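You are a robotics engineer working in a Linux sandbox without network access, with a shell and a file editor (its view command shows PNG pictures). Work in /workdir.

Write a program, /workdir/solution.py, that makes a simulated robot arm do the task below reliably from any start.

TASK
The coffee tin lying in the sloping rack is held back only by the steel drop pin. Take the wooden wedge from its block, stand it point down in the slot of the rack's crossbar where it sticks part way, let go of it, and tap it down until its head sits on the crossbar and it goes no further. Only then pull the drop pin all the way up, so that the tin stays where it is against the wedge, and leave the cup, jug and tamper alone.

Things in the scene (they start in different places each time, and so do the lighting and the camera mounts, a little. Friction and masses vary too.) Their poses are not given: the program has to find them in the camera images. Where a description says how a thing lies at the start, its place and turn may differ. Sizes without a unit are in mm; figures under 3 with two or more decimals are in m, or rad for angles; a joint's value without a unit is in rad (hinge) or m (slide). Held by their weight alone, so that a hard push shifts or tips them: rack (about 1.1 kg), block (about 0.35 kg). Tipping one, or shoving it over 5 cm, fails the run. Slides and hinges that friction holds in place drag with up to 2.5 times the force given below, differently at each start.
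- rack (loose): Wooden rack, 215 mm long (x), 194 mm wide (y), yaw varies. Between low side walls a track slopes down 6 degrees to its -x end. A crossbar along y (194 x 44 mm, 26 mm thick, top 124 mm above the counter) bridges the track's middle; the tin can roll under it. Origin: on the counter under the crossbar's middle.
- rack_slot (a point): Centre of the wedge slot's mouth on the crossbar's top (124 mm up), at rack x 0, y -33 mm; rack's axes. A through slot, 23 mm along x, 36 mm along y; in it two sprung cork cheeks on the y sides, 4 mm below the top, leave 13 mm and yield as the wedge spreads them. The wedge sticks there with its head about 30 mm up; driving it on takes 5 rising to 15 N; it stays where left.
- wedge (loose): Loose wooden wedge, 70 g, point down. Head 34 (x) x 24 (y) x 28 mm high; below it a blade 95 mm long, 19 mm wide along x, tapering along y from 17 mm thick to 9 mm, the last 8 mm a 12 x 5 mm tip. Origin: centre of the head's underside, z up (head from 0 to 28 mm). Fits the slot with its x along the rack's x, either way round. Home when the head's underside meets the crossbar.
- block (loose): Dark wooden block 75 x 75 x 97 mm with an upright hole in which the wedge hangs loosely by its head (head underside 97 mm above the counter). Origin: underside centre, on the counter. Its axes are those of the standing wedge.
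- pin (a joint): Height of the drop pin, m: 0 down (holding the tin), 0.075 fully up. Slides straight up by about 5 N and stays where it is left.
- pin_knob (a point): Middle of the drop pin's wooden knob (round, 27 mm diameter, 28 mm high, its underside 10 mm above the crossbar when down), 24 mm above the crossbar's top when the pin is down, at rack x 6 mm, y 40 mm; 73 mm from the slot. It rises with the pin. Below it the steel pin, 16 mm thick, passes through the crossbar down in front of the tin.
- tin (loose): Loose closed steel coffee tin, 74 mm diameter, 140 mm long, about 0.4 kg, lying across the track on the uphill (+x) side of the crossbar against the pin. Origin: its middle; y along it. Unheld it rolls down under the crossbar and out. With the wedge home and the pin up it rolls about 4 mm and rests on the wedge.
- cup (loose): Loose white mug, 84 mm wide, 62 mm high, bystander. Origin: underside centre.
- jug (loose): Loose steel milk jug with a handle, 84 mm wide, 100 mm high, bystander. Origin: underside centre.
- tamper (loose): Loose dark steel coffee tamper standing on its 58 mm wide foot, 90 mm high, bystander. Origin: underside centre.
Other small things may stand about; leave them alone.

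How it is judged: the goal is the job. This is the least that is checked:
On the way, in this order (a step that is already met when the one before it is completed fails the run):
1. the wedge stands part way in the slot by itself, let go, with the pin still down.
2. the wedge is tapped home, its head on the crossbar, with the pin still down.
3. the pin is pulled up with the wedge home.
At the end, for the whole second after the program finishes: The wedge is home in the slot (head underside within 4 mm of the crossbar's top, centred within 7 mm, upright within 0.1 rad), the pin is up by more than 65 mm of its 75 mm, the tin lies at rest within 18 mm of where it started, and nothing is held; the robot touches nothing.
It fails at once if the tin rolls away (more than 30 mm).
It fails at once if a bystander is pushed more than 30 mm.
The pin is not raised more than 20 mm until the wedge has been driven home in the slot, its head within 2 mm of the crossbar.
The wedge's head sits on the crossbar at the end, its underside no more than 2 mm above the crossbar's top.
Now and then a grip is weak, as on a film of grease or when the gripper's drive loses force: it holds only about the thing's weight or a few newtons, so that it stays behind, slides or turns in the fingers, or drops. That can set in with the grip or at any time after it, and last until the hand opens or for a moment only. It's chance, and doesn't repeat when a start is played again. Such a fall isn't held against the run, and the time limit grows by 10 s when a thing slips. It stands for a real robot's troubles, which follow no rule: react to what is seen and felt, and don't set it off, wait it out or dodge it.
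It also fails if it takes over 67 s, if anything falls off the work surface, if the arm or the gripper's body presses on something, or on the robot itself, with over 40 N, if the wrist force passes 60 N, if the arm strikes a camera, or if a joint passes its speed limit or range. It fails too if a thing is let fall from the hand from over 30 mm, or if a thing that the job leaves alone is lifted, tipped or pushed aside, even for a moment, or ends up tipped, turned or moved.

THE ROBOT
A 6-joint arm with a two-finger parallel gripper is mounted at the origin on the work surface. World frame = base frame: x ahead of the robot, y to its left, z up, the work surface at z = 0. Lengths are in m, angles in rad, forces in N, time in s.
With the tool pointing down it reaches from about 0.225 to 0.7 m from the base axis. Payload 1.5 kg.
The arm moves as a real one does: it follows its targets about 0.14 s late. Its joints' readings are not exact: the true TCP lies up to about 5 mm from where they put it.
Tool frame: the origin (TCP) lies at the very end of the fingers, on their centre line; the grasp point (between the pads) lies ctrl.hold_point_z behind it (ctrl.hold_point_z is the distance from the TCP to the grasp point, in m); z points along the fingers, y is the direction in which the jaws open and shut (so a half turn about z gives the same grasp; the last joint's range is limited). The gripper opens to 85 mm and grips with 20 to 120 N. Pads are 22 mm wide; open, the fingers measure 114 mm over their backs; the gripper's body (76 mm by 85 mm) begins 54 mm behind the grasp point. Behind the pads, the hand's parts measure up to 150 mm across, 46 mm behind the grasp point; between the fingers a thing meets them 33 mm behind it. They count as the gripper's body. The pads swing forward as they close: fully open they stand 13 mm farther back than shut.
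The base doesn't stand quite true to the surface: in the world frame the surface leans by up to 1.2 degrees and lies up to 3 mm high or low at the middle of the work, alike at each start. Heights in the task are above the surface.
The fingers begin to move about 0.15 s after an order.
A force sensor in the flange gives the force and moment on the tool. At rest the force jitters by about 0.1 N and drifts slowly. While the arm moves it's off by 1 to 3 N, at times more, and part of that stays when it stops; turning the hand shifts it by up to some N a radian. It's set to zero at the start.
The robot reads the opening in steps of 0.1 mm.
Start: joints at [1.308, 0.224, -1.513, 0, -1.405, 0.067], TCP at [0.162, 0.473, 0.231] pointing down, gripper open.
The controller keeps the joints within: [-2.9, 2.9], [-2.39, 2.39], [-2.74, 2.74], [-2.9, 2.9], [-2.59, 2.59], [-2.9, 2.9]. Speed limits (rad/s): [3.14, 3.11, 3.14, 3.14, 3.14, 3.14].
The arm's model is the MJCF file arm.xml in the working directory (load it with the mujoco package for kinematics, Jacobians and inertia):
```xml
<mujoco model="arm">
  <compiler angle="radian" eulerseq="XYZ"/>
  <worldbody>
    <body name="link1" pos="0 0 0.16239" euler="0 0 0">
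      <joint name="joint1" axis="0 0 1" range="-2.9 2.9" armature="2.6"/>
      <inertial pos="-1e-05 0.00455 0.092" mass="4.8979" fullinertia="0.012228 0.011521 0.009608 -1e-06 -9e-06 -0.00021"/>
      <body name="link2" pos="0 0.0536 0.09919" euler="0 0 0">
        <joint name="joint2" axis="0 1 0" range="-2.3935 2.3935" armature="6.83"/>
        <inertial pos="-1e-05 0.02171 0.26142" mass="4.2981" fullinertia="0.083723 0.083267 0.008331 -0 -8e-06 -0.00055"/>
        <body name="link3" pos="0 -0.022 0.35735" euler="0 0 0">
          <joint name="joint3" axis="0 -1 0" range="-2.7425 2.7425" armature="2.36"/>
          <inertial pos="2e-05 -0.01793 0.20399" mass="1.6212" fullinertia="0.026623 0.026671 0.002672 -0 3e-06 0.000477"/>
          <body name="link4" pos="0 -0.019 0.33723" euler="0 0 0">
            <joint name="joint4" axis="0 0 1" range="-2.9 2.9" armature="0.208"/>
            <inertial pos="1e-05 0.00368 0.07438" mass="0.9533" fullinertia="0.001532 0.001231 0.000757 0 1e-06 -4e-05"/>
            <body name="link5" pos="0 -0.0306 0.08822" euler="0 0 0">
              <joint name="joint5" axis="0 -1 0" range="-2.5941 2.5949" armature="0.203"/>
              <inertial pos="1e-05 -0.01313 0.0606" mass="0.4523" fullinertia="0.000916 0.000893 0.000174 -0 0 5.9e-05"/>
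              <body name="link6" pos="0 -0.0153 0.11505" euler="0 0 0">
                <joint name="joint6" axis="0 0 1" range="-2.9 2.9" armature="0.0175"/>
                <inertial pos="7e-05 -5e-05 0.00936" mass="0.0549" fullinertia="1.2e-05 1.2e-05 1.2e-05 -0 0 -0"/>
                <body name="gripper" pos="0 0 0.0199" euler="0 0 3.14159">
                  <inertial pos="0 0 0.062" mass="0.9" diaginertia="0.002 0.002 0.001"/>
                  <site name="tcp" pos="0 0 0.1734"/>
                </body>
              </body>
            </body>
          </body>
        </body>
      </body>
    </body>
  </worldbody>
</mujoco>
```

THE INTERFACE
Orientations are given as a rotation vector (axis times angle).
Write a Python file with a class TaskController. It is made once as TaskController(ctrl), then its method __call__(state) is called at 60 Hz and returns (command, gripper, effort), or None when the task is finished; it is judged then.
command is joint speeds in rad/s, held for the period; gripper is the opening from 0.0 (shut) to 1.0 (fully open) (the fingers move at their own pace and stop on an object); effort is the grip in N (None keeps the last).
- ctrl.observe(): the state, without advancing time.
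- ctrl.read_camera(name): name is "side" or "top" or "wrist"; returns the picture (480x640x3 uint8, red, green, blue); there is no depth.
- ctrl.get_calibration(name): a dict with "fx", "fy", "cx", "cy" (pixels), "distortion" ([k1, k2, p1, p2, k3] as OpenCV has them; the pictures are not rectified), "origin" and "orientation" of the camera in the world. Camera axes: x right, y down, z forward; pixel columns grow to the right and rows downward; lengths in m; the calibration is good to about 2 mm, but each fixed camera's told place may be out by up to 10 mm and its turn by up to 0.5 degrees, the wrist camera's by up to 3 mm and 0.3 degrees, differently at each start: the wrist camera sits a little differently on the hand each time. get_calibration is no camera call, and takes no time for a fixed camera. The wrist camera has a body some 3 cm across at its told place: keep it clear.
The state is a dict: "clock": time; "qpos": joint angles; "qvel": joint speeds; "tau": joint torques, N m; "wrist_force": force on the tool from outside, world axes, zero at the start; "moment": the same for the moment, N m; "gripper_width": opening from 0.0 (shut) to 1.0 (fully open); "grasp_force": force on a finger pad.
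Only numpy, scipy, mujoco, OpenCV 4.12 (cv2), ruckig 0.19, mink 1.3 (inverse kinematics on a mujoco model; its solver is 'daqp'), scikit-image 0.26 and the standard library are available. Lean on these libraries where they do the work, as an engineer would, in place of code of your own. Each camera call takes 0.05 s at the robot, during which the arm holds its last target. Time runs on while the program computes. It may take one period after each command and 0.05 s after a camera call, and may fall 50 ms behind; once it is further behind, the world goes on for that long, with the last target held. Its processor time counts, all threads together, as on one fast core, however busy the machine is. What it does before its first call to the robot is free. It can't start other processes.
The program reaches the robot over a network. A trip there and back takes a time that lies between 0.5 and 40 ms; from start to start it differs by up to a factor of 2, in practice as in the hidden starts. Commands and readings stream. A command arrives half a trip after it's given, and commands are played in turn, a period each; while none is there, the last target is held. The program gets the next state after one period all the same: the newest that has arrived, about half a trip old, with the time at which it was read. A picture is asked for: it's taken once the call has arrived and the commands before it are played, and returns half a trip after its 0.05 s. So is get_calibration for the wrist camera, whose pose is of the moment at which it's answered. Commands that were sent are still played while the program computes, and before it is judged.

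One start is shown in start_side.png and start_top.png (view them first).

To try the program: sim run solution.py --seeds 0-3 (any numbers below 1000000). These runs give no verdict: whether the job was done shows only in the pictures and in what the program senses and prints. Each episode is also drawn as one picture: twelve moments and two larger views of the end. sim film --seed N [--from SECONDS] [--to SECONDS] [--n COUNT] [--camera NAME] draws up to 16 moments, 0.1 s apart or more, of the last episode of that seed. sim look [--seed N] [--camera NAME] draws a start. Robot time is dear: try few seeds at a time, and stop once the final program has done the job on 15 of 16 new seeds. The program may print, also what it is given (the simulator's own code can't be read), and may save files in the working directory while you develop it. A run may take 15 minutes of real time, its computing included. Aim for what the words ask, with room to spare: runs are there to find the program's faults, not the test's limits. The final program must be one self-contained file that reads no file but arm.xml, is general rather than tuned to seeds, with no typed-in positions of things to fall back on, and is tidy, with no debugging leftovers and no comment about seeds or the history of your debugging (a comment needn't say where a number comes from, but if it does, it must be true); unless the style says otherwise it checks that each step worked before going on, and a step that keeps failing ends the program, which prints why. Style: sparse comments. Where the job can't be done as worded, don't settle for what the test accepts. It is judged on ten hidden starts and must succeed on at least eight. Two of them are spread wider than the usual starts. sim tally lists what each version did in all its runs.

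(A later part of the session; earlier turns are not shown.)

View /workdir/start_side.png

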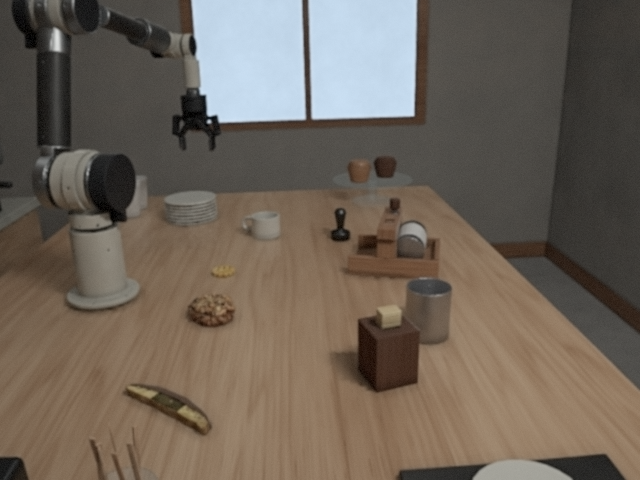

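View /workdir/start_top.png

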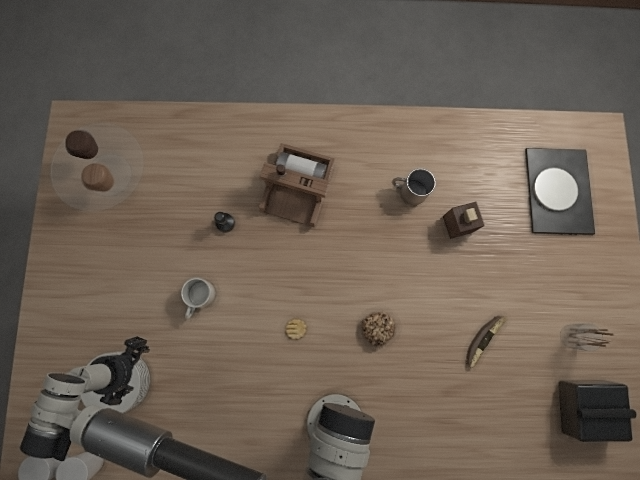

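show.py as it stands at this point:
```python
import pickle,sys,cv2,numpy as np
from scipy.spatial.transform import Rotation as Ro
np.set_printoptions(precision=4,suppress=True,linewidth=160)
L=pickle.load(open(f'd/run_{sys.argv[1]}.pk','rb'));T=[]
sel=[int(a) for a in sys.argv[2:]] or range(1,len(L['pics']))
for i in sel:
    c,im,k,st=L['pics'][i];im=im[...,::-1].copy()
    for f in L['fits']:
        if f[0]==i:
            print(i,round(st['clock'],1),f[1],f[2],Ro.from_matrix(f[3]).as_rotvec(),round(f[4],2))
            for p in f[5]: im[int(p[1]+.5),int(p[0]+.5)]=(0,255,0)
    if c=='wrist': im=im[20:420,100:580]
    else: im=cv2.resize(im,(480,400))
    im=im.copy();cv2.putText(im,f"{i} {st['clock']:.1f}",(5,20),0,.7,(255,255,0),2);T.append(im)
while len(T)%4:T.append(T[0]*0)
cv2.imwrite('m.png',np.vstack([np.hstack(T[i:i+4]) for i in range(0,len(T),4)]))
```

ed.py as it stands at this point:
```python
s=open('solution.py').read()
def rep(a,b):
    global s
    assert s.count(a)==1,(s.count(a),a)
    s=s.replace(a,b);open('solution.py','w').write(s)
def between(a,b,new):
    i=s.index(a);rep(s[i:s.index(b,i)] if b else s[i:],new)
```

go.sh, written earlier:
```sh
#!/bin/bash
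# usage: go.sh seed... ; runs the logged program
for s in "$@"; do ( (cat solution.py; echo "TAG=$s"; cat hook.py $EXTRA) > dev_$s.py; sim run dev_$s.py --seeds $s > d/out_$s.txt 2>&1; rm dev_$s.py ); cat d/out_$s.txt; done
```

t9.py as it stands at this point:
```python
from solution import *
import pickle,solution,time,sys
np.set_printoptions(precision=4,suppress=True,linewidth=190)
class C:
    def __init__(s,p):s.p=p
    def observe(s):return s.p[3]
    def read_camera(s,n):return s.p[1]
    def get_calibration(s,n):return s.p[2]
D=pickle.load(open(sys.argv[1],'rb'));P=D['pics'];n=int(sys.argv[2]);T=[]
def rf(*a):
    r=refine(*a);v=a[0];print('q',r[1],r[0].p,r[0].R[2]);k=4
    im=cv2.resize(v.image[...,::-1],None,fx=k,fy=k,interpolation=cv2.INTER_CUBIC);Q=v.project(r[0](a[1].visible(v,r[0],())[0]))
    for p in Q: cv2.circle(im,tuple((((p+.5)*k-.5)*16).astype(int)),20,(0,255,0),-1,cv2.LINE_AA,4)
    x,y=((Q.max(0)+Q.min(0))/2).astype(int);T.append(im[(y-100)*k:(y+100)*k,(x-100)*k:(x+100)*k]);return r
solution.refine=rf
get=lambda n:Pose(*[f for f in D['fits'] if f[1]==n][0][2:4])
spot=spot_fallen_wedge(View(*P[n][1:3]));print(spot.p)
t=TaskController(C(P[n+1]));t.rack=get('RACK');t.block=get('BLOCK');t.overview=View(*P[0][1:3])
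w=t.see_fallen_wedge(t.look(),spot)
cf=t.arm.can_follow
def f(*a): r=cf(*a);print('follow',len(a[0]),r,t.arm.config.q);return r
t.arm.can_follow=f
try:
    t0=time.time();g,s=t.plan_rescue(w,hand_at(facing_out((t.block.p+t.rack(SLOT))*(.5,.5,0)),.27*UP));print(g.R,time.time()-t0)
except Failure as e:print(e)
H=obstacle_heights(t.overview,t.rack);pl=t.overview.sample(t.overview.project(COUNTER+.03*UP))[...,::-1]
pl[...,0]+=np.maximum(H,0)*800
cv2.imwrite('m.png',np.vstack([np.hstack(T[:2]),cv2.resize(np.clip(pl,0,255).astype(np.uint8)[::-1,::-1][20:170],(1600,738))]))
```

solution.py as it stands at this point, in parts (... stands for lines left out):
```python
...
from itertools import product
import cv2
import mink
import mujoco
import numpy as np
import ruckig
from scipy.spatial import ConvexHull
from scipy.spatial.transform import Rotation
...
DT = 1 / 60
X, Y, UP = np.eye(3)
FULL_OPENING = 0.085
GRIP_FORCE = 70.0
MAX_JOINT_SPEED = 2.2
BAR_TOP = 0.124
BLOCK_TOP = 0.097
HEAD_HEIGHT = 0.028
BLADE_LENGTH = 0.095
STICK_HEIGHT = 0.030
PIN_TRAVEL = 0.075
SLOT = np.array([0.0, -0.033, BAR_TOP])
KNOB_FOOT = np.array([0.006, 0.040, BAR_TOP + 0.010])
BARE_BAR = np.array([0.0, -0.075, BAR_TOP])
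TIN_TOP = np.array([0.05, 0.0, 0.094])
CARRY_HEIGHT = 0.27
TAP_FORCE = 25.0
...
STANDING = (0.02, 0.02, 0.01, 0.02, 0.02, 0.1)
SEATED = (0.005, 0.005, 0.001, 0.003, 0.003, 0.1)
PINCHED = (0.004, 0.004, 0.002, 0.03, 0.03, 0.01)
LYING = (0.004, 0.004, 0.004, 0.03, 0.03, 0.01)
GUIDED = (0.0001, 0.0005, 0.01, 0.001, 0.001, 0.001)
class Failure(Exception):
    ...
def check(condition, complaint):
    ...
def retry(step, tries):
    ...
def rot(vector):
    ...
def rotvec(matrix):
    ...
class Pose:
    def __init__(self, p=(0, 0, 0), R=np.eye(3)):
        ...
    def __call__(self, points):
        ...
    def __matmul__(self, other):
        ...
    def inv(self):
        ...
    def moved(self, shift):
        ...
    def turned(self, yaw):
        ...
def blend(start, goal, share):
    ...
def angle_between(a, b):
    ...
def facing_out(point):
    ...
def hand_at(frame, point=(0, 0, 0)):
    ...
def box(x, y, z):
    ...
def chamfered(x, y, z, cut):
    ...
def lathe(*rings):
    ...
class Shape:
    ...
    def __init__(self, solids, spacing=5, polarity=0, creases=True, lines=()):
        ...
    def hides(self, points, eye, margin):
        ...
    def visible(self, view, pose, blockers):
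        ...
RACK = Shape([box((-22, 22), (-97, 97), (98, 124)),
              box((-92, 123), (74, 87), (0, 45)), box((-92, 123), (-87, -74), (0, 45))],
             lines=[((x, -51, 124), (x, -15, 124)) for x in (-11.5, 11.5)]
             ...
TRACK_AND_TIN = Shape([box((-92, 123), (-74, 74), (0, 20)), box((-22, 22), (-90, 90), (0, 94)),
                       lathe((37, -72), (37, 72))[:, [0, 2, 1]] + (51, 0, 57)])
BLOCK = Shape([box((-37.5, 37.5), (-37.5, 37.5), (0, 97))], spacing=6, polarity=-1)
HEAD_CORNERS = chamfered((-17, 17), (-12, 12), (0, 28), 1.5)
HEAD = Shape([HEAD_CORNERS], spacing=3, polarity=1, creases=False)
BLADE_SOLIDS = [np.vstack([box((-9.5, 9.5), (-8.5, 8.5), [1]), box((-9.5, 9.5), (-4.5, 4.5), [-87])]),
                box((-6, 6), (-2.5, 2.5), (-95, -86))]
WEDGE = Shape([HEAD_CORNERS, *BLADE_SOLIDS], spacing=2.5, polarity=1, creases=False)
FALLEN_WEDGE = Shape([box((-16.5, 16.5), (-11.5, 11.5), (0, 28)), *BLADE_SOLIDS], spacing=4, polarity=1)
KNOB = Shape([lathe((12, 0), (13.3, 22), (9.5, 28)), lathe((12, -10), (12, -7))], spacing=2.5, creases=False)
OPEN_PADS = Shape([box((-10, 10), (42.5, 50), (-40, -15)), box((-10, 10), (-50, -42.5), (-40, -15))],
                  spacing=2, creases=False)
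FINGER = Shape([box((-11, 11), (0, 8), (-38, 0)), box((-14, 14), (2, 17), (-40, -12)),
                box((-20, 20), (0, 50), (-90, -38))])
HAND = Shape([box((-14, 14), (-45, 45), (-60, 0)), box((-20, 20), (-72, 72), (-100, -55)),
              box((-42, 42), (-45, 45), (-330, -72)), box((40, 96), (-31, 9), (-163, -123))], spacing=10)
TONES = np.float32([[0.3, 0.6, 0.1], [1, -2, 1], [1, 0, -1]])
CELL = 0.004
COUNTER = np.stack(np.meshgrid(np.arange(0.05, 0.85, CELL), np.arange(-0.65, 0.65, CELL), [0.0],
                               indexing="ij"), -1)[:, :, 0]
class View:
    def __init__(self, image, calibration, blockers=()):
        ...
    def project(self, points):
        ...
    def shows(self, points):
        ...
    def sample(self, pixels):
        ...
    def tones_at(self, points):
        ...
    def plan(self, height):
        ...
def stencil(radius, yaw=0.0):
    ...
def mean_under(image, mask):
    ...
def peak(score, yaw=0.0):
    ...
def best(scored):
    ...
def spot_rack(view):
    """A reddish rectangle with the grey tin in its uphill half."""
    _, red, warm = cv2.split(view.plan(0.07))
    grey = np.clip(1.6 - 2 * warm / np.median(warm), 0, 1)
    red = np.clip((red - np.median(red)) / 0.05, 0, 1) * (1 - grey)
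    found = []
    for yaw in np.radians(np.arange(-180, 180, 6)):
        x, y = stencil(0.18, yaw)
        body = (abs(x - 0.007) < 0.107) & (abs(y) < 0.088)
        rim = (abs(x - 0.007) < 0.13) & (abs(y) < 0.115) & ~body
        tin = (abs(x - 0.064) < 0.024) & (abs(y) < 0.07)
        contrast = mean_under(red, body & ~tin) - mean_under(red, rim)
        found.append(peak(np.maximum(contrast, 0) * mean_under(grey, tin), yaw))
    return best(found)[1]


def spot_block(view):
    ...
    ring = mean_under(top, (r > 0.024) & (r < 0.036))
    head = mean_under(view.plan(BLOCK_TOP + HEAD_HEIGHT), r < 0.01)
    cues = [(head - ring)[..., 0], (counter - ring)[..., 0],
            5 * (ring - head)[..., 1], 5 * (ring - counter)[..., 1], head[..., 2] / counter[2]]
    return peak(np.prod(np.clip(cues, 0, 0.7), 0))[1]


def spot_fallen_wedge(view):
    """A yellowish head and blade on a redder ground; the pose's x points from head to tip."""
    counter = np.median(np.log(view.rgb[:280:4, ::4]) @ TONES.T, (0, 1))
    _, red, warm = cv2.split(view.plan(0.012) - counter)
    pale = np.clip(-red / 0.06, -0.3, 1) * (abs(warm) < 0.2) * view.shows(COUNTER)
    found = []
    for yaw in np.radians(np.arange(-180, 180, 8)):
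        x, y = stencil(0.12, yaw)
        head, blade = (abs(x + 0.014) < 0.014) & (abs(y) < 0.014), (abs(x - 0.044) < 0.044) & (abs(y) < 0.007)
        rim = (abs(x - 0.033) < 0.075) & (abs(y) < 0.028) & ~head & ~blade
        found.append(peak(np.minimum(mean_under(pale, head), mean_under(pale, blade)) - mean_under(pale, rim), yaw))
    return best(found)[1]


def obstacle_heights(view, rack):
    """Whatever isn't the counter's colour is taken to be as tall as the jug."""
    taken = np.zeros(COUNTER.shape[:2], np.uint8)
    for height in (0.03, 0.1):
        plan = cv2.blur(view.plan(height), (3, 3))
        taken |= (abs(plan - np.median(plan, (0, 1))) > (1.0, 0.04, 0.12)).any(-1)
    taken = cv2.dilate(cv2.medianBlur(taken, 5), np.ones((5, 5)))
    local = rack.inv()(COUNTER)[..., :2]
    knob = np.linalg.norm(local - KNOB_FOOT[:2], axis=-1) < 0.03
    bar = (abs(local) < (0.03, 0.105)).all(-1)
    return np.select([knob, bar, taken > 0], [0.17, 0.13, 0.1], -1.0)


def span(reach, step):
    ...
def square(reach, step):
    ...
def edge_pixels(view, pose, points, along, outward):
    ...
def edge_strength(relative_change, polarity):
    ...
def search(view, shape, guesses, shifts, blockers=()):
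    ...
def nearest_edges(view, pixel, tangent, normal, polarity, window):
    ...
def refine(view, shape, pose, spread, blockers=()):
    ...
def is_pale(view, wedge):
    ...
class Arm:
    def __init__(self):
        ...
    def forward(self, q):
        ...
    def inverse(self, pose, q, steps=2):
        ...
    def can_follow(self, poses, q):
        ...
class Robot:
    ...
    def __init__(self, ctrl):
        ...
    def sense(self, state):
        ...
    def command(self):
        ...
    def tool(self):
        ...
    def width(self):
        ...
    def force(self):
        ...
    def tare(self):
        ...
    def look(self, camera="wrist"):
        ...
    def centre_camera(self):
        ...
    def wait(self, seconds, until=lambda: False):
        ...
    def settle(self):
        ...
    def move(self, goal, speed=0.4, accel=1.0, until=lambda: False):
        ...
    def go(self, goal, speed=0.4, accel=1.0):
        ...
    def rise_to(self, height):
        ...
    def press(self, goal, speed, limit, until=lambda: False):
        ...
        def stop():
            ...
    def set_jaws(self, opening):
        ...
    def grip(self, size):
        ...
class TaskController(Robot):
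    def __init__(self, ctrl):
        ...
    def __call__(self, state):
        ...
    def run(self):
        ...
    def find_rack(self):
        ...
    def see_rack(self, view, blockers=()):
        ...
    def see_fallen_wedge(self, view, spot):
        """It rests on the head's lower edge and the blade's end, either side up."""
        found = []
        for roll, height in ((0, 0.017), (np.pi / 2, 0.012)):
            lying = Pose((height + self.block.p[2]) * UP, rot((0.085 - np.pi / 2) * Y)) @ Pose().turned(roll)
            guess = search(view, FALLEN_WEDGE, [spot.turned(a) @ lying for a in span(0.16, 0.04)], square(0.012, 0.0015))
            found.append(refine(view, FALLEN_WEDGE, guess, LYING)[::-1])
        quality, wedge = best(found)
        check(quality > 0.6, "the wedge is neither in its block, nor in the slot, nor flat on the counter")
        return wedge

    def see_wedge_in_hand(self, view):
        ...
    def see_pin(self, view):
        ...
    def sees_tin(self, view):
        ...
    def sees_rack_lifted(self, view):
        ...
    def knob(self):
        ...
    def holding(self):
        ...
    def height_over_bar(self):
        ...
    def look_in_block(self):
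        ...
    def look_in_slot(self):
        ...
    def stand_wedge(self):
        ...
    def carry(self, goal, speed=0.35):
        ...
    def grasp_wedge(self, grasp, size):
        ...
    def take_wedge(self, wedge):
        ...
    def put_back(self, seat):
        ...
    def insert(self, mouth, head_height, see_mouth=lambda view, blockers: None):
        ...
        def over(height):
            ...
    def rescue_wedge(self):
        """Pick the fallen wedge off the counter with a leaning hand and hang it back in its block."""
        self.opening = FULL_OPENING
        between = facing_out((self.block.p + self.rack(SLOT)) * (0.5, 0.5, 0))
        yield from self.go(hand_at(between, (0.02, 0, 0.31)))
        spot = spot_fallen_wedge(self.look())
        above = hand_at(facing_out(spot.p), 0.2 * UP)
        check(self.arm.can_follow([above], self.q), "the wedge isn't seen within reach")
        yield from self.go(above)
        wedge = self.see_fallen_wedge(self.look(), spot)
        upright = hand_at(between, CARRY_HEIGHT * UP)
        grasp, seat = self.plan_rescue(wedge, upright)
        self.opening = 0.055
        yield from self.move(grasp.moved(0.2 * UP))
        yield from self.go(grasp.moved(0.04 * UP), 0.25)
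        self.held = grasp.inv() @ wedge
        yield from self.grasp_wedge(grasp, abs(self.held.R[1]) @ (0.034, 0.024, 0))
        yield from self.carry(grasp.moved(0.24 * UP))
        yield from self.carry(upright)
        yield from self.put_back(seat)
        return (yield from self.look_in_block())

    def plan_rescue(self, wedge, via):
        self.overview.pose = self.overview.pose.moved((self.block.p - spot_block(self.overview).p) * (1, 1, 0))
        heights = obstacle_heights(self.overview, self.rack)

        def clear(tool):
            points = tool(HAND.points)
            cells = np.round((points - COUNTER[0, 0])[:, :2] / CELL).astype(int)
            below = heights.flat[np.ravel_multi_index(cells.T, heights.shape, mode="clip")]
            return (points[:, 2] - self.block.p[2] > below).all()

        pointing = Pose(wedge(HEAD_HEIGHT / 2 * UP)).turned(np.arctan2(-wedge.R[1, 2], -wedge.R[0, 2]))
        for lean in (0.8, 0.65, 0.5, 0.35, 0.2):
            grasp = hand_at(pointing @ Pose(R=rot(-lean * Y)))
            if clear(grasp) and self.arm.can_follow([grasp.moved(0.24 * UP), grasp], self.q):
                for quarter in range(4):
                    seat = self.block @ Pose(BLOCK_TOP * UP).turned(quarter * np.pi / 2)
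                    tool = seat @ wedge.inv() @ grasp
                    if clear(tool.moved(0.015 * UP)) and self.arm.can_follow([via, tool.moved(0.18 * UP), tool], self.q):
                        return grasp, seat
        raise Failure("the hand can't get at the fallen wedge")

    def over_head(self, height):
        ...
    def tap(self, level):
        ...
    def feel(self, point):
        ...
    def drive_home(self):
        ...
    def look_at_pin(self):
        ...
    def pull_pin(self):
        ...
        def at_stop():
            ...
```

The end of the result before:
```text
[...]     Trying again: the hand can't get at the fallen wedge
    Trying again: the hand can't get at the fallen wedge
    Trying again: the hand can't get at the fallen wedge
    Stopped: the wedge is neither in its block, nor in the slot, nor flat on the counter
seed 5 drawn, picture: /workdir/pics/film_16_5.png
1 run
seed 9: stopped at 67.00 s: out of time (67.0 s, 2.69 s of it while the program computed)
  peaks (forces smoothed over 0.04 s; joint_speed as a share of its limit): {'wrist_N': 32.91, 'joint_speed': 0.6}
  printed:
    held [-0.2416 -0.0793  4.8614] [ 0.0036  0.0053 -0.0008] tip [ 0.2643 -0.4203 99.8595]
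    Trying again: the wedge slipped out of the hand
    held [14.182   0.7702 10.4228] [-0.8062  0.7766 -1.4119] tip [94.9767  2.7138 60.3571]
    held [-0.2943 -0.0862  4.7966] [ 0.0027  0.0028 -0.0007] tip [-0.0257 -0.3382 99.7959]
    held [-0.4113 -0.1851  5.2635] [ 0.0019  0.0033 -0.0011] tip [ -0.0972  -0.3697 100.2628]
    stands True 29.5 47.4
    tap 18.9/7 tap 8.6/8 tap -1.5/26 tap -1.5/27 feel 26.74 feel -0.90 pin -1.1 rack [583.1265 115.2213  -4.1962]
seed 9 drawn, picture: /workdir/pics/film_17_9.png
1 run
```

```bash
cd /workdir; cp d/run_5.pk d/drop_5.pk; python t9.py d/drop_5.pk 7; python show.py 5 6 7 8 17
```

View /workdir/m.png

View /workdir/pics/film_17_9.png

```text
[ 0.25  -0.442  0.   ]
q 0.7619047619047619 [ 0.2396 -0.4393  0.0064] [0.9964 0.0002 0.0848]
q 0.5428571428571428 [ 0.2395 -0.4341  0.0003] [ 0.0004 -0.9957  0.0922]
the hand can't get at the fallen wedge
6 13.8 BLOCK [ 0.5067 -0.4265 -0.0108] [0.0128 0.0085 0.0391] 0.93
6 13.8 HEAD [ 0.504  -0.429   0.0862] [0.0129 0.0085 0.0314] 0.61
8 18.0 FALLEN_WEDGE [ 0.2397 -0.4395  0.0068] [-0.5678 -1.4077 -0.6188] 0.79
8 18.0 FALLEN_WEDGE [ 0.2395 -0.4341  0.0002] [-1.3954 -0.5796  0.6351] 0.54
17 36.1 FALLEN_WEDGE [ 0.2399 -0.4384  0.0069] [-0.4999 -1.4273 -0.5406] 0.56
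17 36.1 FALLEN_WEDGE [ 0.2388 -0.4444  0.0011] [-1.3692 -0.6875  0.746 ] 0.57
```

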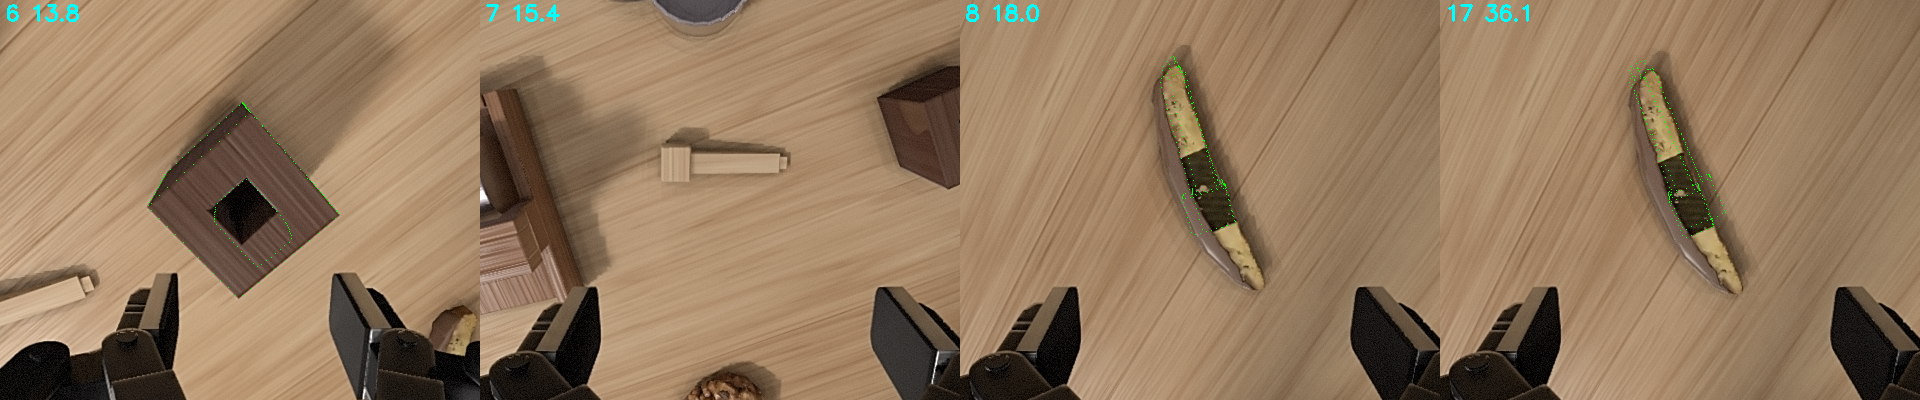

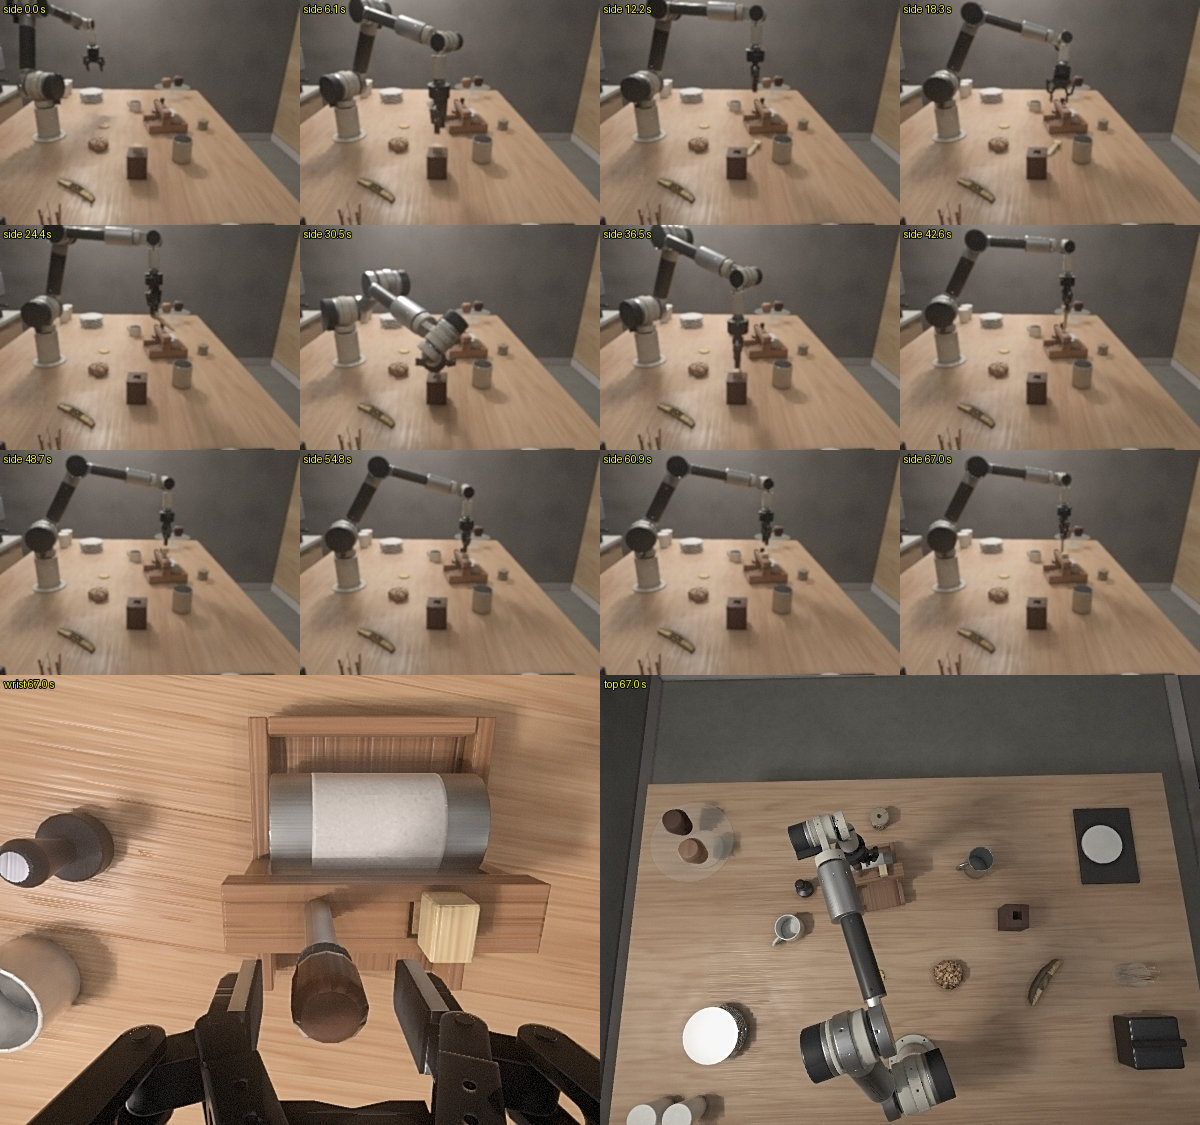

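```bash
cd /workdir; python - <<'E'
from ed import rep,between
between("def spot_fallen_wedge","    found = []\n    for yaw in np.radians(np.arange(-180, 180, 8",'''def spot_fallen_wedge(view, free):
    """A pale head and blade on counter that was free at the start; the pose's x points from head to tip."""
    counter = np.median(np.log(view.rgb[:280:4, ::4]) @ TONES.T, (0, 1))
    bright, red, warm = cv2.split(view.plan(0.012) - counter)
    pale = np.clip(np.maximum(bright, 0) / 0.4 - red / 0.06, -0.3, 1.5)
    pale *= (abs(warm) < 0.2) & (bright > -0.7) & free & view.shows(COUNTER)
''')
rep('''        self.overview.pose = self.overview.pose.moved((self.block.p - spot_block(self.overview).p) * (1, 1, 0))
        heights = obstacle_heights(self.overview, self.rack)

''','')
rep('''        spot = spot_fallen_wedge(self.look())
''','''        self.overview.pose = self.overview.pose.moved((self.block.p - spot_block(self.overview).p) * (1, 1, 0))
        heights = obstacle_heights(self.overview, self.rack)
        spot = spot_fallen_wedge(self.look(), heights < 0)
''')
rep("self.plan_rescue(wedge, upright)","self.plan_rescue(wedge, upright, heights)")
rep("def plan_rescue(self, wedge, via)","def plan_rescue(self, wedge, via, heights)")
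s=open('t9.py').read()
s=s.replace("spot=spot_fallen_wedge(View(*P[n][1:3]));print(spot.p)\n","").replace("w=t.see_fallen","""t.overview.pose=t.overview.pose.moved((t.block.p-spot_block(t.overview).p)*(1,1,0));H=obstacle_heights(t.overview,t.rack)
def b(f):
    r=best(f)
    if len(f)==45:print('score',r[0],'rival',max([x[0] for x in f if np.linalg.norm(x[1].p-r[1].p)>.03]),'far',max([0]+[x[0] for x in f if np.linalg.norm(x[1].p-r[1].p)>.12]))
    return r
solution.best=b
spot=spot_fallen_wedge(View(*P[n][1:3]),H<0);print(spot.p,spot.R[:2,0])
w=t.see_fallen""").replace(".27*UP))",".27*UP),H)").replace("P[n+1]","P[int(sys.argv[3])]")
open('t9.py','w').write(s)
E
python t9.py d/drop_8.pk 7 8; python t9.py d/drop_5.pk 7 7
for s in $(seq 100 139); do sim look --seed $s --camera top; done > d/looks.txt
cat > t10.py <<'E'
from solution import *
import pickle,glob
k=pickle.load(open(sorted(glob.glob('d/probe*'))[0],'rb'))['top'][1];T=[];A=[]
for l in open('d/looks.txt'):
    im=cv2.imread(l.split()[1]);v=View(im[...,::-1],k);r,b=spot_rack(v),spot_block(v);A.append([*r.p[:2],rotvec(r.R)[2],*b.p[:2],np.hypot(*b.p[:2]),np.hypot(*r.p[:2])])
    cv2.polylines(im,[v.project(r([[-.022,-.097,.124],[-.022,.097,.124],[.022,.097,.124],[.06,0,.124],[.022,-.097,.124]])).astype(np.int32)],True,(0,255,0))
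    cv2.circle(im,tuple(v.project(b([0,0,.125])).astype(int)),9,(0,255,0));T.append(im[100:330,200:520])
cv2.imwrite('m.png',np.vstack([np.hstack(T[i:i+5]) for i in range(0,40,5)]));print(np.min(A,0),np.max(A,0))
E
python t10.py
```

View /workdir/m.png

```text
score 0.5893192 rival 0.2908164 far 0.23586823
[ 0.422 -0.178  0.   ] [ 0.2419 -0.9703]
q 0.5419847328244275 [ 0.4221 -0.1799  0.0083] [ 0.9969 -0.0033  0.0791]
q 0.5419847328244275 [ 0.4181 -0.1661  0.0032] [ 0.0008 -0.996   0.089 ]
score 0.1951232 rival 0.1890615 far 0.1890615
[ 0.734 -0.046  0.   ] [-0.0349  0.9994]
q 0.2846715328467153 [ 0.7213 -0.0329  0.0065] [0.996  0.0007 0.0891]
q 0.34057971014492755 [ 0.7226 -0.0361  0.0002] [-0.0014 -0.9966  0.0826]
[ 0.394      -0.086      -0.31415927  0.35       -0.418       0.41473847
  0.40414849] [ 0.718       0.25        0.31415927  0.646      -0.098       0.69088349
  0.72412706]
Traceback (most recent call last):
  File "/workdir/t9.py", line 25, in <module>
    w=t.see_fallen_wedge(t.look(),spot)
  File "/workdir/solution.py", line 583, in see_fallen_wedge
    check(quality > 0.6, "the wedge is neither in its block, nor in the slot, nor flat on the counter")
    ~~~~~^^^^^^^^^^^^^^^^^^^^^^^^^^^^^^^^^^^^^^^^^^^^^^^^^^^^^^^^^^^^^^^^^^^^^^^^^^^^^^^^^^^^^^^^^^^^^^
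  File "/workdir/solution.py", line 47, in check
    raise Failure(complaint)
solution.Failure: the wedge is neither in its block, nor in the slot, nor flat on the counter
Traceback (most recent call last):
  File "/workdir/t9.py", line 25, in <module>
    w=t.see_fallen_wedge(t.look(),spot)
  File "/workdir/solution.py", line 583, in see_fallen_wedge
    check(quality > 0.6, "the wedge is neither in its block, nor in the slot, nor flat on the counter")
    ~~~~~^^^^^^^^^^^^^^^^^^^^^^^^^^^^^^^^^^^^^^^^^^^^^^^^^^^^^^^^^^^^^^^^^^^^^^^^^^^^^^^^^^^^^^^^^^^^^^
  File "/workdir/solution.py", line 47, in check
    raise Failure(complaint)
solution.Failure: the wedge is neither in its block, nor in the slot, nor flat on the counter
```

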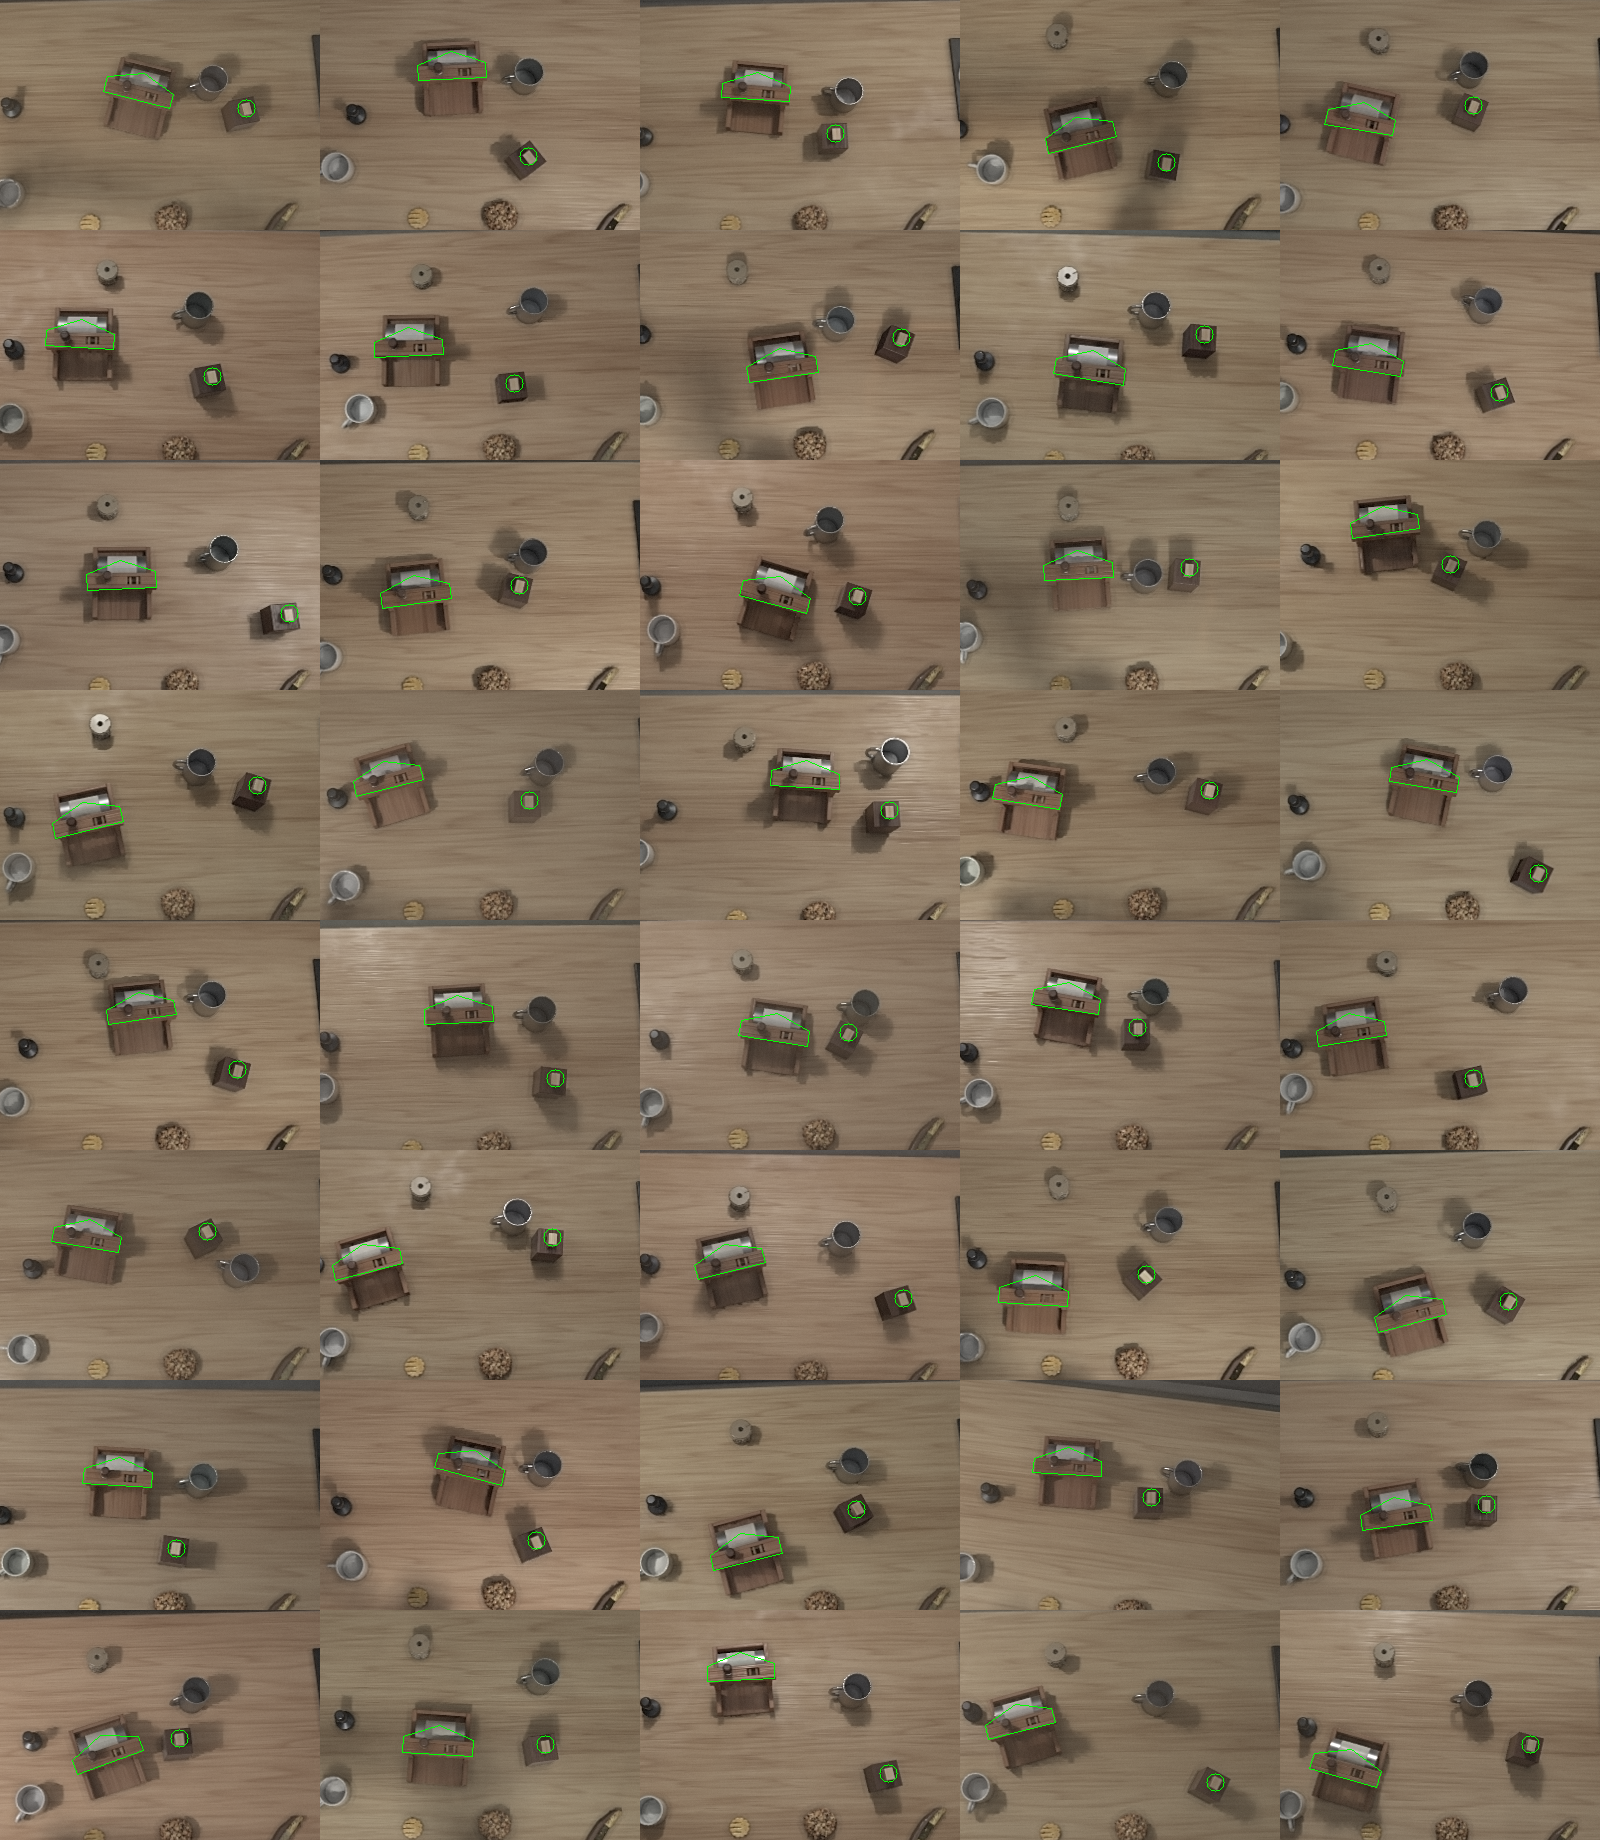

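```bash
cd /workdir; python - <<'E'
from ed import rep,between
between("def spot_fallen_wedge","def obstacle_heights",'''def spot_fallen_wedge(view, free, floor):
    """The most wedge-shaped of the yellowish or bright bars on counter that was free at the start."""
    counter = np.median(np.log(view.rgb[:280:4, ::4]) @ TONES.T, (0, 1))
    bright, red, warm = cv2.split(view.plan(floor + 0.018) - counter)
    usable = ((abs(warm) < 0.25) & (bright > -0.9) & free & view.shows(COUNTER)).astype(np.float32)
    spots = []
    for cue in (np.clip(-red, -0.01, 0.1), np.clip(bright, -0.2, 0.6)):
        bars = []
        for yaw in np.radians(np.arange(0, 180, 6)):
            x, y = stencil(0.07, yaw)
            left, bar, right = ((abs(x) < 0.055) & (abs(y - side) < 0.006) for side in (0.022, 0, -0.022))
            contrast = mean_under(cue, bar) - np.maximum(mean_under(cue, left), mean_under(cue, right))
            bars.append(peak(contrast * (mean_under(usable, bar) > 0.9), yaw))
        spots += [spot for _, spot in sorted(bars, key=lambda item: -item[0])[:3]]
    guesses = [spot.turned(end) @ Pose(x * X) @ lying(True, floor)
               for spot in spots for end in (0, np.pi) for x in (-0.045, -0.03, -0.015)]
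    return heading(search(view, FALLEN_WEDGE, guesses, square(0.008, 0.002)))


''')
rep('''def box(''','''def lying(flat, floor):
    """A wedge along +x, resting on its head's lower edge and its blade's end, flat or on edge."""
    roll, height = (np.pi / 2, 0.012) if flat else (0.0, 0.017)
    return Pose((floor + height) * UP, rot((0.085 - np.pi / 2) * Y)) @ Pose().turned(roll)


def heading(wedge):
    return Pose(wedge.p * (1, 1, 0)).turned(np.arctan2(-wedge.R[1, 2], -wedge.R[0, 2]))


def box(''')
between('''        """It rests on''','''            found.append(refine(view, FALLEN''','''        found = []
        for flat in (True, False):
            guesses = [spot.turned(a) @ lying(flat, self.block.p[2]) for a in span(0.16, 0.04)]
            guess = search(view, FALLEN_WEDGE, guesses, square(0.012, 0.0015))
''')
rep("heights < 0)","heights < 0, self.block.p[2])")
rep("Pose(wedge(HEAD_HEIGHT / 2 * UP)).turned(np.arctan2(-wedge.R[1, 2], -wedge.R[0, 2]))","Pose(wedge(HEAD_HEIGHT / 2 * UP), heading(wedge).R)")
E
sed -i 's/spot=spot_fallen_wedge(View(\*P\[n\]\[1:3\]),H<0);print(/t0=time.time();spot=spot_fallen_wedge(View(*P[n][1:3]),H<0,t.block.p[2]);print(time.time()-t0,/' t9.py
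python t9.py d/drop_8.pk 7 8; python t9.py d/drop_5.pk 10 10;python t9.py d/drop_5.pk 7 7
```

```text
1.244403600692749 [ 0.4146 -0.154   0.    ] [ 0.2079 -0.9781]
q 0.7913669064748201 [ 0.4147 -0.1531  0.0035] [-0.0009 -0.9961  0.0878]
q 0.5912408759124088 [ 0.4168 -0.1533  0.0093] [ 0.996  -0.0017  0.089 ]
follow 2 True [ 0.0623  0.299  -2.2257 -0.8156 -0.7077  2.0687]
follow 3 True [-1.1062  0.9334 -1.0495  0.8198 -1.7314  0.9523]
[[ 0.1929 -0.9755  0.1054]
 [-0.8561 -0.2199 -0.4677]
 [ 0.4794  0.     -0.8776]] 0.028876543045043945
1.2412092685699463 [0.4606 0.2    0.    ] [ 0.2079 -0.9781]
q 0.0 [0.461  0.2126 0.0019] [-0.     -0.9965  0.0833]
q 0.0 [0.4621 0.212  0.0062] [0.9964 0.     0.0849]
1.2548129558563232 [0.4586 0.206  0.    ] [ 0.2079 -0.9781]
q 0.0 [0.4571 0.215  0.0012] [ 0.     -0.9964  0.0849]
Traceback (most recent call last):
  File "/workdir/t9.py", line 25, in <module>
    w=t.see_fallen_wedge(t.look(),spot)
  File "/workdir/solution.py", line 596, in see_fallen_wedge
    check(quality > 0.6, "the wedge is neither in its block, nor in the slot, nor flat on the counter")
    ~~~~~^^^^^^^^^^^^^^^^^^^^^^^^^^^^^^^^^^^^^^^^^^^^^^^^^^^^^^^^^^^^^^^^^^^^^^^^^^^^^^^^^^^^^^^^^^^^^^
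  File "/workdir/solution.py", line 47, in check
    raise Failure(complaint)
solution.Failure: the wedge is neither in its block, nor in the slot, nor flat on the counter
Traceback (most recent call last):
  File "/workdir/t9.py", line 25, in <module>
    w=t.see_fallen_wedge(t.look(),spot)
  File "/workdir/solution.py", line 594, in see_fallen_wedge
    found.append(refine(view, FALLEN_WEDGE, guess, LYING)[::-1])
                 ~~~~~~^^^^^^^^^^^^^^^^^^^^^^^^^^^^^^^^^^
  File "/workdir/t9.py", line 14, in rf
    x,y=((Q.max(0)+Q.min(0))/2).astype(int);T.append(im[(y-100)*k:(y+100)*k,(x-100)*k:(x+100)*k]);return r
          ~~~~~^^^
ValueError: zero-size array to reduction operation maximum which has no identity
```

```bash
cd /workdir; cat > t11.py <<'E'
from solution import *
import pickle
D=pickle.load(open('d/drop_5.pk','rb'));P=D['pics']
get=lambda n:Pose(*[f for f in D['fits'] if f[1]==n][0][2:4])
o=View(*P[0][1:3]);H=obstacle_heights(o,get('RACK'));view=View(*P[7][1:3])
counter = np.median(np.log(view.rgb[:280:4, ::4]) @ TONES.T, (0, 1))
b,r,w=cv2.split(view.plan(.008)-counter)
m=np.vstack([np.hstack([b+.5,.5-r*5]),np.hstack([w*2+.5,(H<0)*.5+view.shows(COUNTER)*.3])])
cv2.imwrite('m.png',cv2.resize(np.clip(m*255,0,255).astype(np.uint8),None,fx=2,fy=2))
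E
python t11.py
```

View /workdir/m.png

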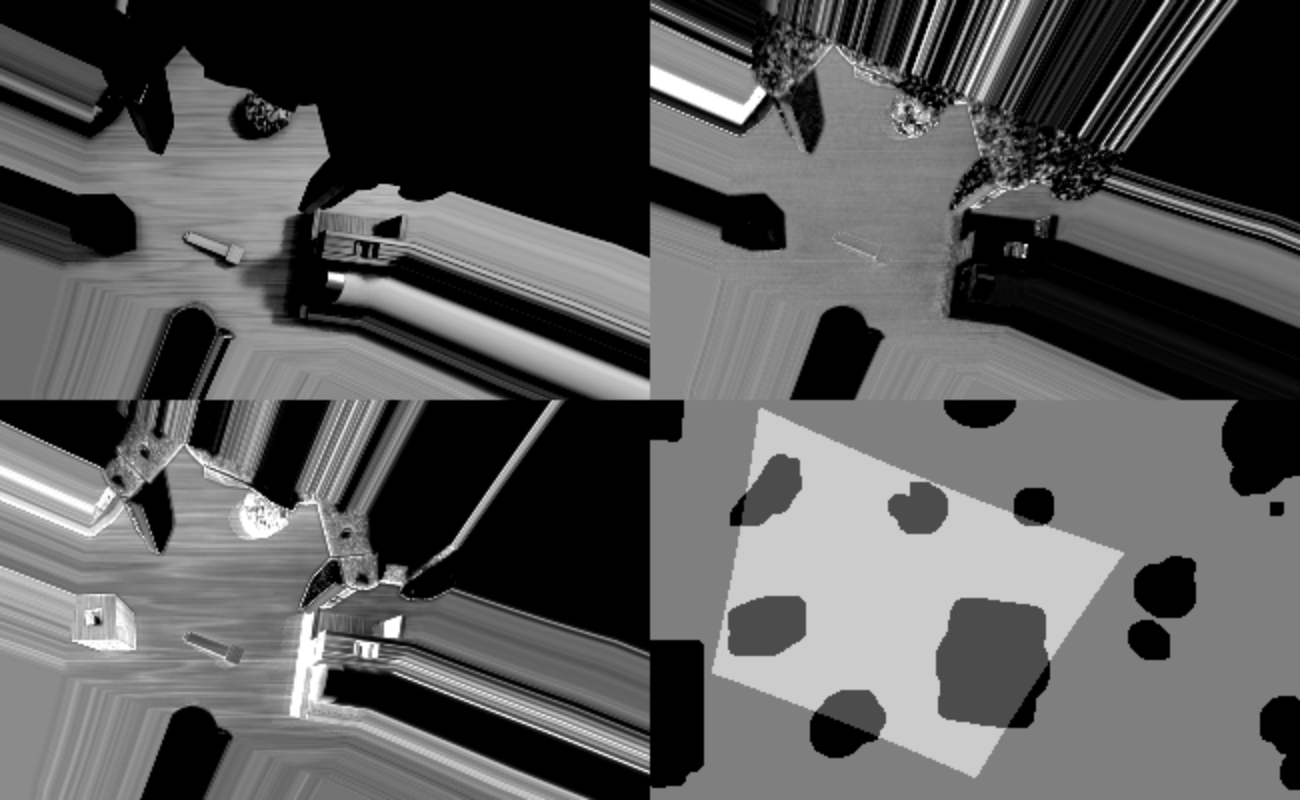

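```bash
cd /workdir; python - <<'E'
from ed import rep,between
rep("def spot_fallen_wedge(view, free, floor):","def spot_fallen_wedge(view, free, rack, block):")
rep('''    counter = np.median(np.log(view.rgb''','''    floor = block.p[2]
    for shape, at in ((RACK, rack), (TRACK_AND_TIN, rack), (BLOCK, block)):
        hidden = shape.hides(at.inv()(COUNTER.reshape(-1, 3)), at.inv()(view.pose.p), 0.01)
        free = free & ~hidden.reshape(free.shape)
    counter = np.median(np.log(view.rgb''')
rep("heights < 0, self.block.p[2])","heights < 0, self.rack, self.block)")
E
sed -i 's/H<0,t.block.p\[2\])/H<0,t.rack,t.block)/' t9.py
python t9.py d/drop_8.pk 7 8 | head -3; python t9.py d/drop_5.pk 10 10|head -3;python t9.py d/drop_5.pk 7 7 && EXTRA=inj_drop.py ./go.sh 5 | grep -v '^      '; ./go.sh 116 110 122 137
```

```text
1.458202838897705 [ 0.4146 -0.154   0.    ] [ 0.2079 -0.9781]
q 0.7913669064748201 [ 0.4147 -0.1531  0.0035] [-0.0009 -0.9961  0.0878]
q 0.5912408759124088 [ 0.4168 -0.1533  0.0093] [ 0.996  -0.0017  0.089 ]
1.4191572666168213 [ 0.5542 -0.1946  0.    ] [-0.4067 -0.9135]
q 0.7692307692307693 [ 0.5525 -0.1948  0.0008] [-0.0034 -0.997   0.0774]
q 0.5877862595419847 [ 0.5525 -0.1962  0.008 ] [0.9967 0.0021 0.0817]
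1.435598373413086 [ 0.5542 -0.1946  0.    ] [-0.4067 -0.9135]
q 0.7769230769230769 [ 0.5525 -0.1946  0.0009] [-0.0033 -0.9971  0.0766]
q 0.6030534351145038 [ 0.5524 -0.1962  0.0077] [0.9965 0.0018 0.0839]
follow 2 True [-0.0898  0.756  -1.425  -0.3762 -1.0991  2.0698]
follow 3 False [-0.4471  1.6668  0.3348 -1.0974 -2.5417 -1.2675]
follow 3 True [-0.312   0.678  -1.8101 -1.5584 -1.0215 -0.7428]
[[-0.3596 -0.9238 -0.1313]
 [-0.8678  0.3828 -0.3168]
 [ 0.3429  0.     -0.9394]] 0.039443254470825195
seed 5: ran (42.99 s, 3.49 s of it while the program computed)
  peaks (forces smoothed over 0.04 s; joint_speed as a share of its limit): {'wrist_N': 11.63, 'joint_speed': 0.58}
  printed:
    held [-0.6205 -0.0501  5.8327] [ 0.0057  0.0099 -0.0001] tip [  0.3172  -0.5889 100.8266]
    Trying again: the wedge slipped out of the hand
    held [14.6717  1.4015 17.5744] [-1.1065  1.0889 -1.2683] tip [108.6153   2.6096  31.6507]
    held [15.0487  1.0514 16.053 ] [-1.0101  0.9683 -1.3132] tip [106.005    4.066   43.3086]
    held [16.3685  1.0569 13.4143] [-0.9812  0.9429 -1.3231] tip [106.2991   4.0892  43.8821]
    held [15.9199  1.2383 14.5038] [-0.9949  0.9656 -1.3111] tip [106.5813   4.0105  42.7495]
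    rescued True 41.3417
    Traceback (most recent call last):
    RuntimeError: end of test
seed 5 drawn, picture: /workdir/pics/film_18_5.png
1 run
seed 116: ran (40.0 s, 1.62 s of it while the program computed)
  peaks (forces smoothed over 0.04 s; joint_speed as a share of its limit): {'wrist_N': 31.88, 'joint_speed': 0.32}
  printed:
    held [-0.9219  0.0203  6.2528] [ 0.0027  0.0104 -0.0001] tip [  0.0699  -0.2366 101.2473]
    held [-1.3875  0.0494  7.062 ] [0.0036 0.0099 0.0001] tip [ -0.4478  -0.2898 102.0568]
    stands True 29.2 17.7
    tap 18.9/6 tap 9.5/7 tap -0.2/26 tap -0.0/26 feel 28.04 feel 0.26 pin -1.1 rack [621.2631 173.839   -6.0366]
    lift? [array([-1.,  0.,  0.]), array([-1.,  0., 11.])] [-1.8679 -1.1353 -8.5615]
    pin 73.7 rack [621.0835 174.6027  -5.8636]
    Done: the wedge is home, the pin is up and the tin is in place.
seed 116 drawn, picture: /workdir/pics/film_19_116.png
1 run
seed 110: ran (40.19 s, 1.59 s of it while the program computed)
  peaks (forces smoothed over 0.04 s; joint_speed as a share of its limit): {'wrist_N': 34.67, 'joint_speed': 0.45}
  printed:
    held [-1.7342  0.0622  7.3511] [0.0016 0.0192 0.    ] tip [  0.087   -0.0902 102.3335]
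    held [-1.4957  0.0171  6.602 ] [ 0.0032  0.0148 -0.0005] tip [ -0.0925  -0.2845 101.5912]
    stands True 27.9 18.2
    tap 17.6/6 tap 7.3/8 tap -2.8/26 tap -2.8/28 feel 25.37 feel -2.45 pin 1.8 rack [551.4854  52.9783  -3.5754]
    pin 74.8 rack [551.4164  53.513   -3.3458]
    Done: the wedge is home, the pin is up and the tin is in place.
seed 110 drawn, picture: /workdir/pics/film_20_110.png
1 run
seed 122: ran (38.54 s, 1.6 s of it while the program computed)
  peaks (forces smoothed over 0.04 s; joint_speed as a share of its limit): {'wrist_N': 35.59, 'joint_speed': 0.38}
  printed:
    held [-0.8142 -0.2444  6.3182] [0.0085 0.0056 0.0005] tip [ -0.2809  -1.0496 101.3133]
    held [-0.687  -0.1449  6.3993] [0.0108 0.0032 0.0009] tip [ -0.3856  -1.1731 101.3933]
    stands True 26.1 16.6
    tap 15.5/6 tap 4.9/7 tap 0.6/26 tap 0.6/27 feel 28.84 feel 1.20 pin -0.5 rack [549.9291   4.6305  -6.9077]
    pin 76.7 rack [549.6562   5.8657  -6.6033]
    Done: the wedge is home, the pin is up and the tin is in place.
seed 122 drawn, picture: /workdir/pics/film_21_122.png
1 run
seed 137: ran (47.85 s, 1.81 s of it while the program computed)
  peaks (forces smoothed over 0.04 s; joint_speed as a share of its limit): {'wrist_N': 32.39, 'joint_speed': 0.69}
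  printed:
    Trying again: the wedge slipped out of the hand
    held [-1.0439  0.5038  5.8769] [-0.0073  0.0086 -0.0003] tip [ -0.2276   1.1985 100.8709]
    held [-1.1199  0.2178  6.76  ] [ 0.0001  0.012  -0.0009] tip [  0.0167   0.2079 101.7532]
    stands True 27.8 25.6
    tap 17.3/4 tap 7.0/6 tap -0.8/26 tap -0.9/25 feel 27.39 feel -0.66 pin 0.9 rack [704.5881 100.9984  -7.8409]
    lift? [array([-1.,  0.,  0.]), array([ 0.,  0., 11.])] [-2.094   0.5076 -8.4812]
    pin 76.0 rack [704.194  101.9155  -7.2671]
    Done: the wedge is home, the pin is up and the tin is in place.
seed 137 drawn, picture: /workdir/pics/film_22_137.png
1 run
```

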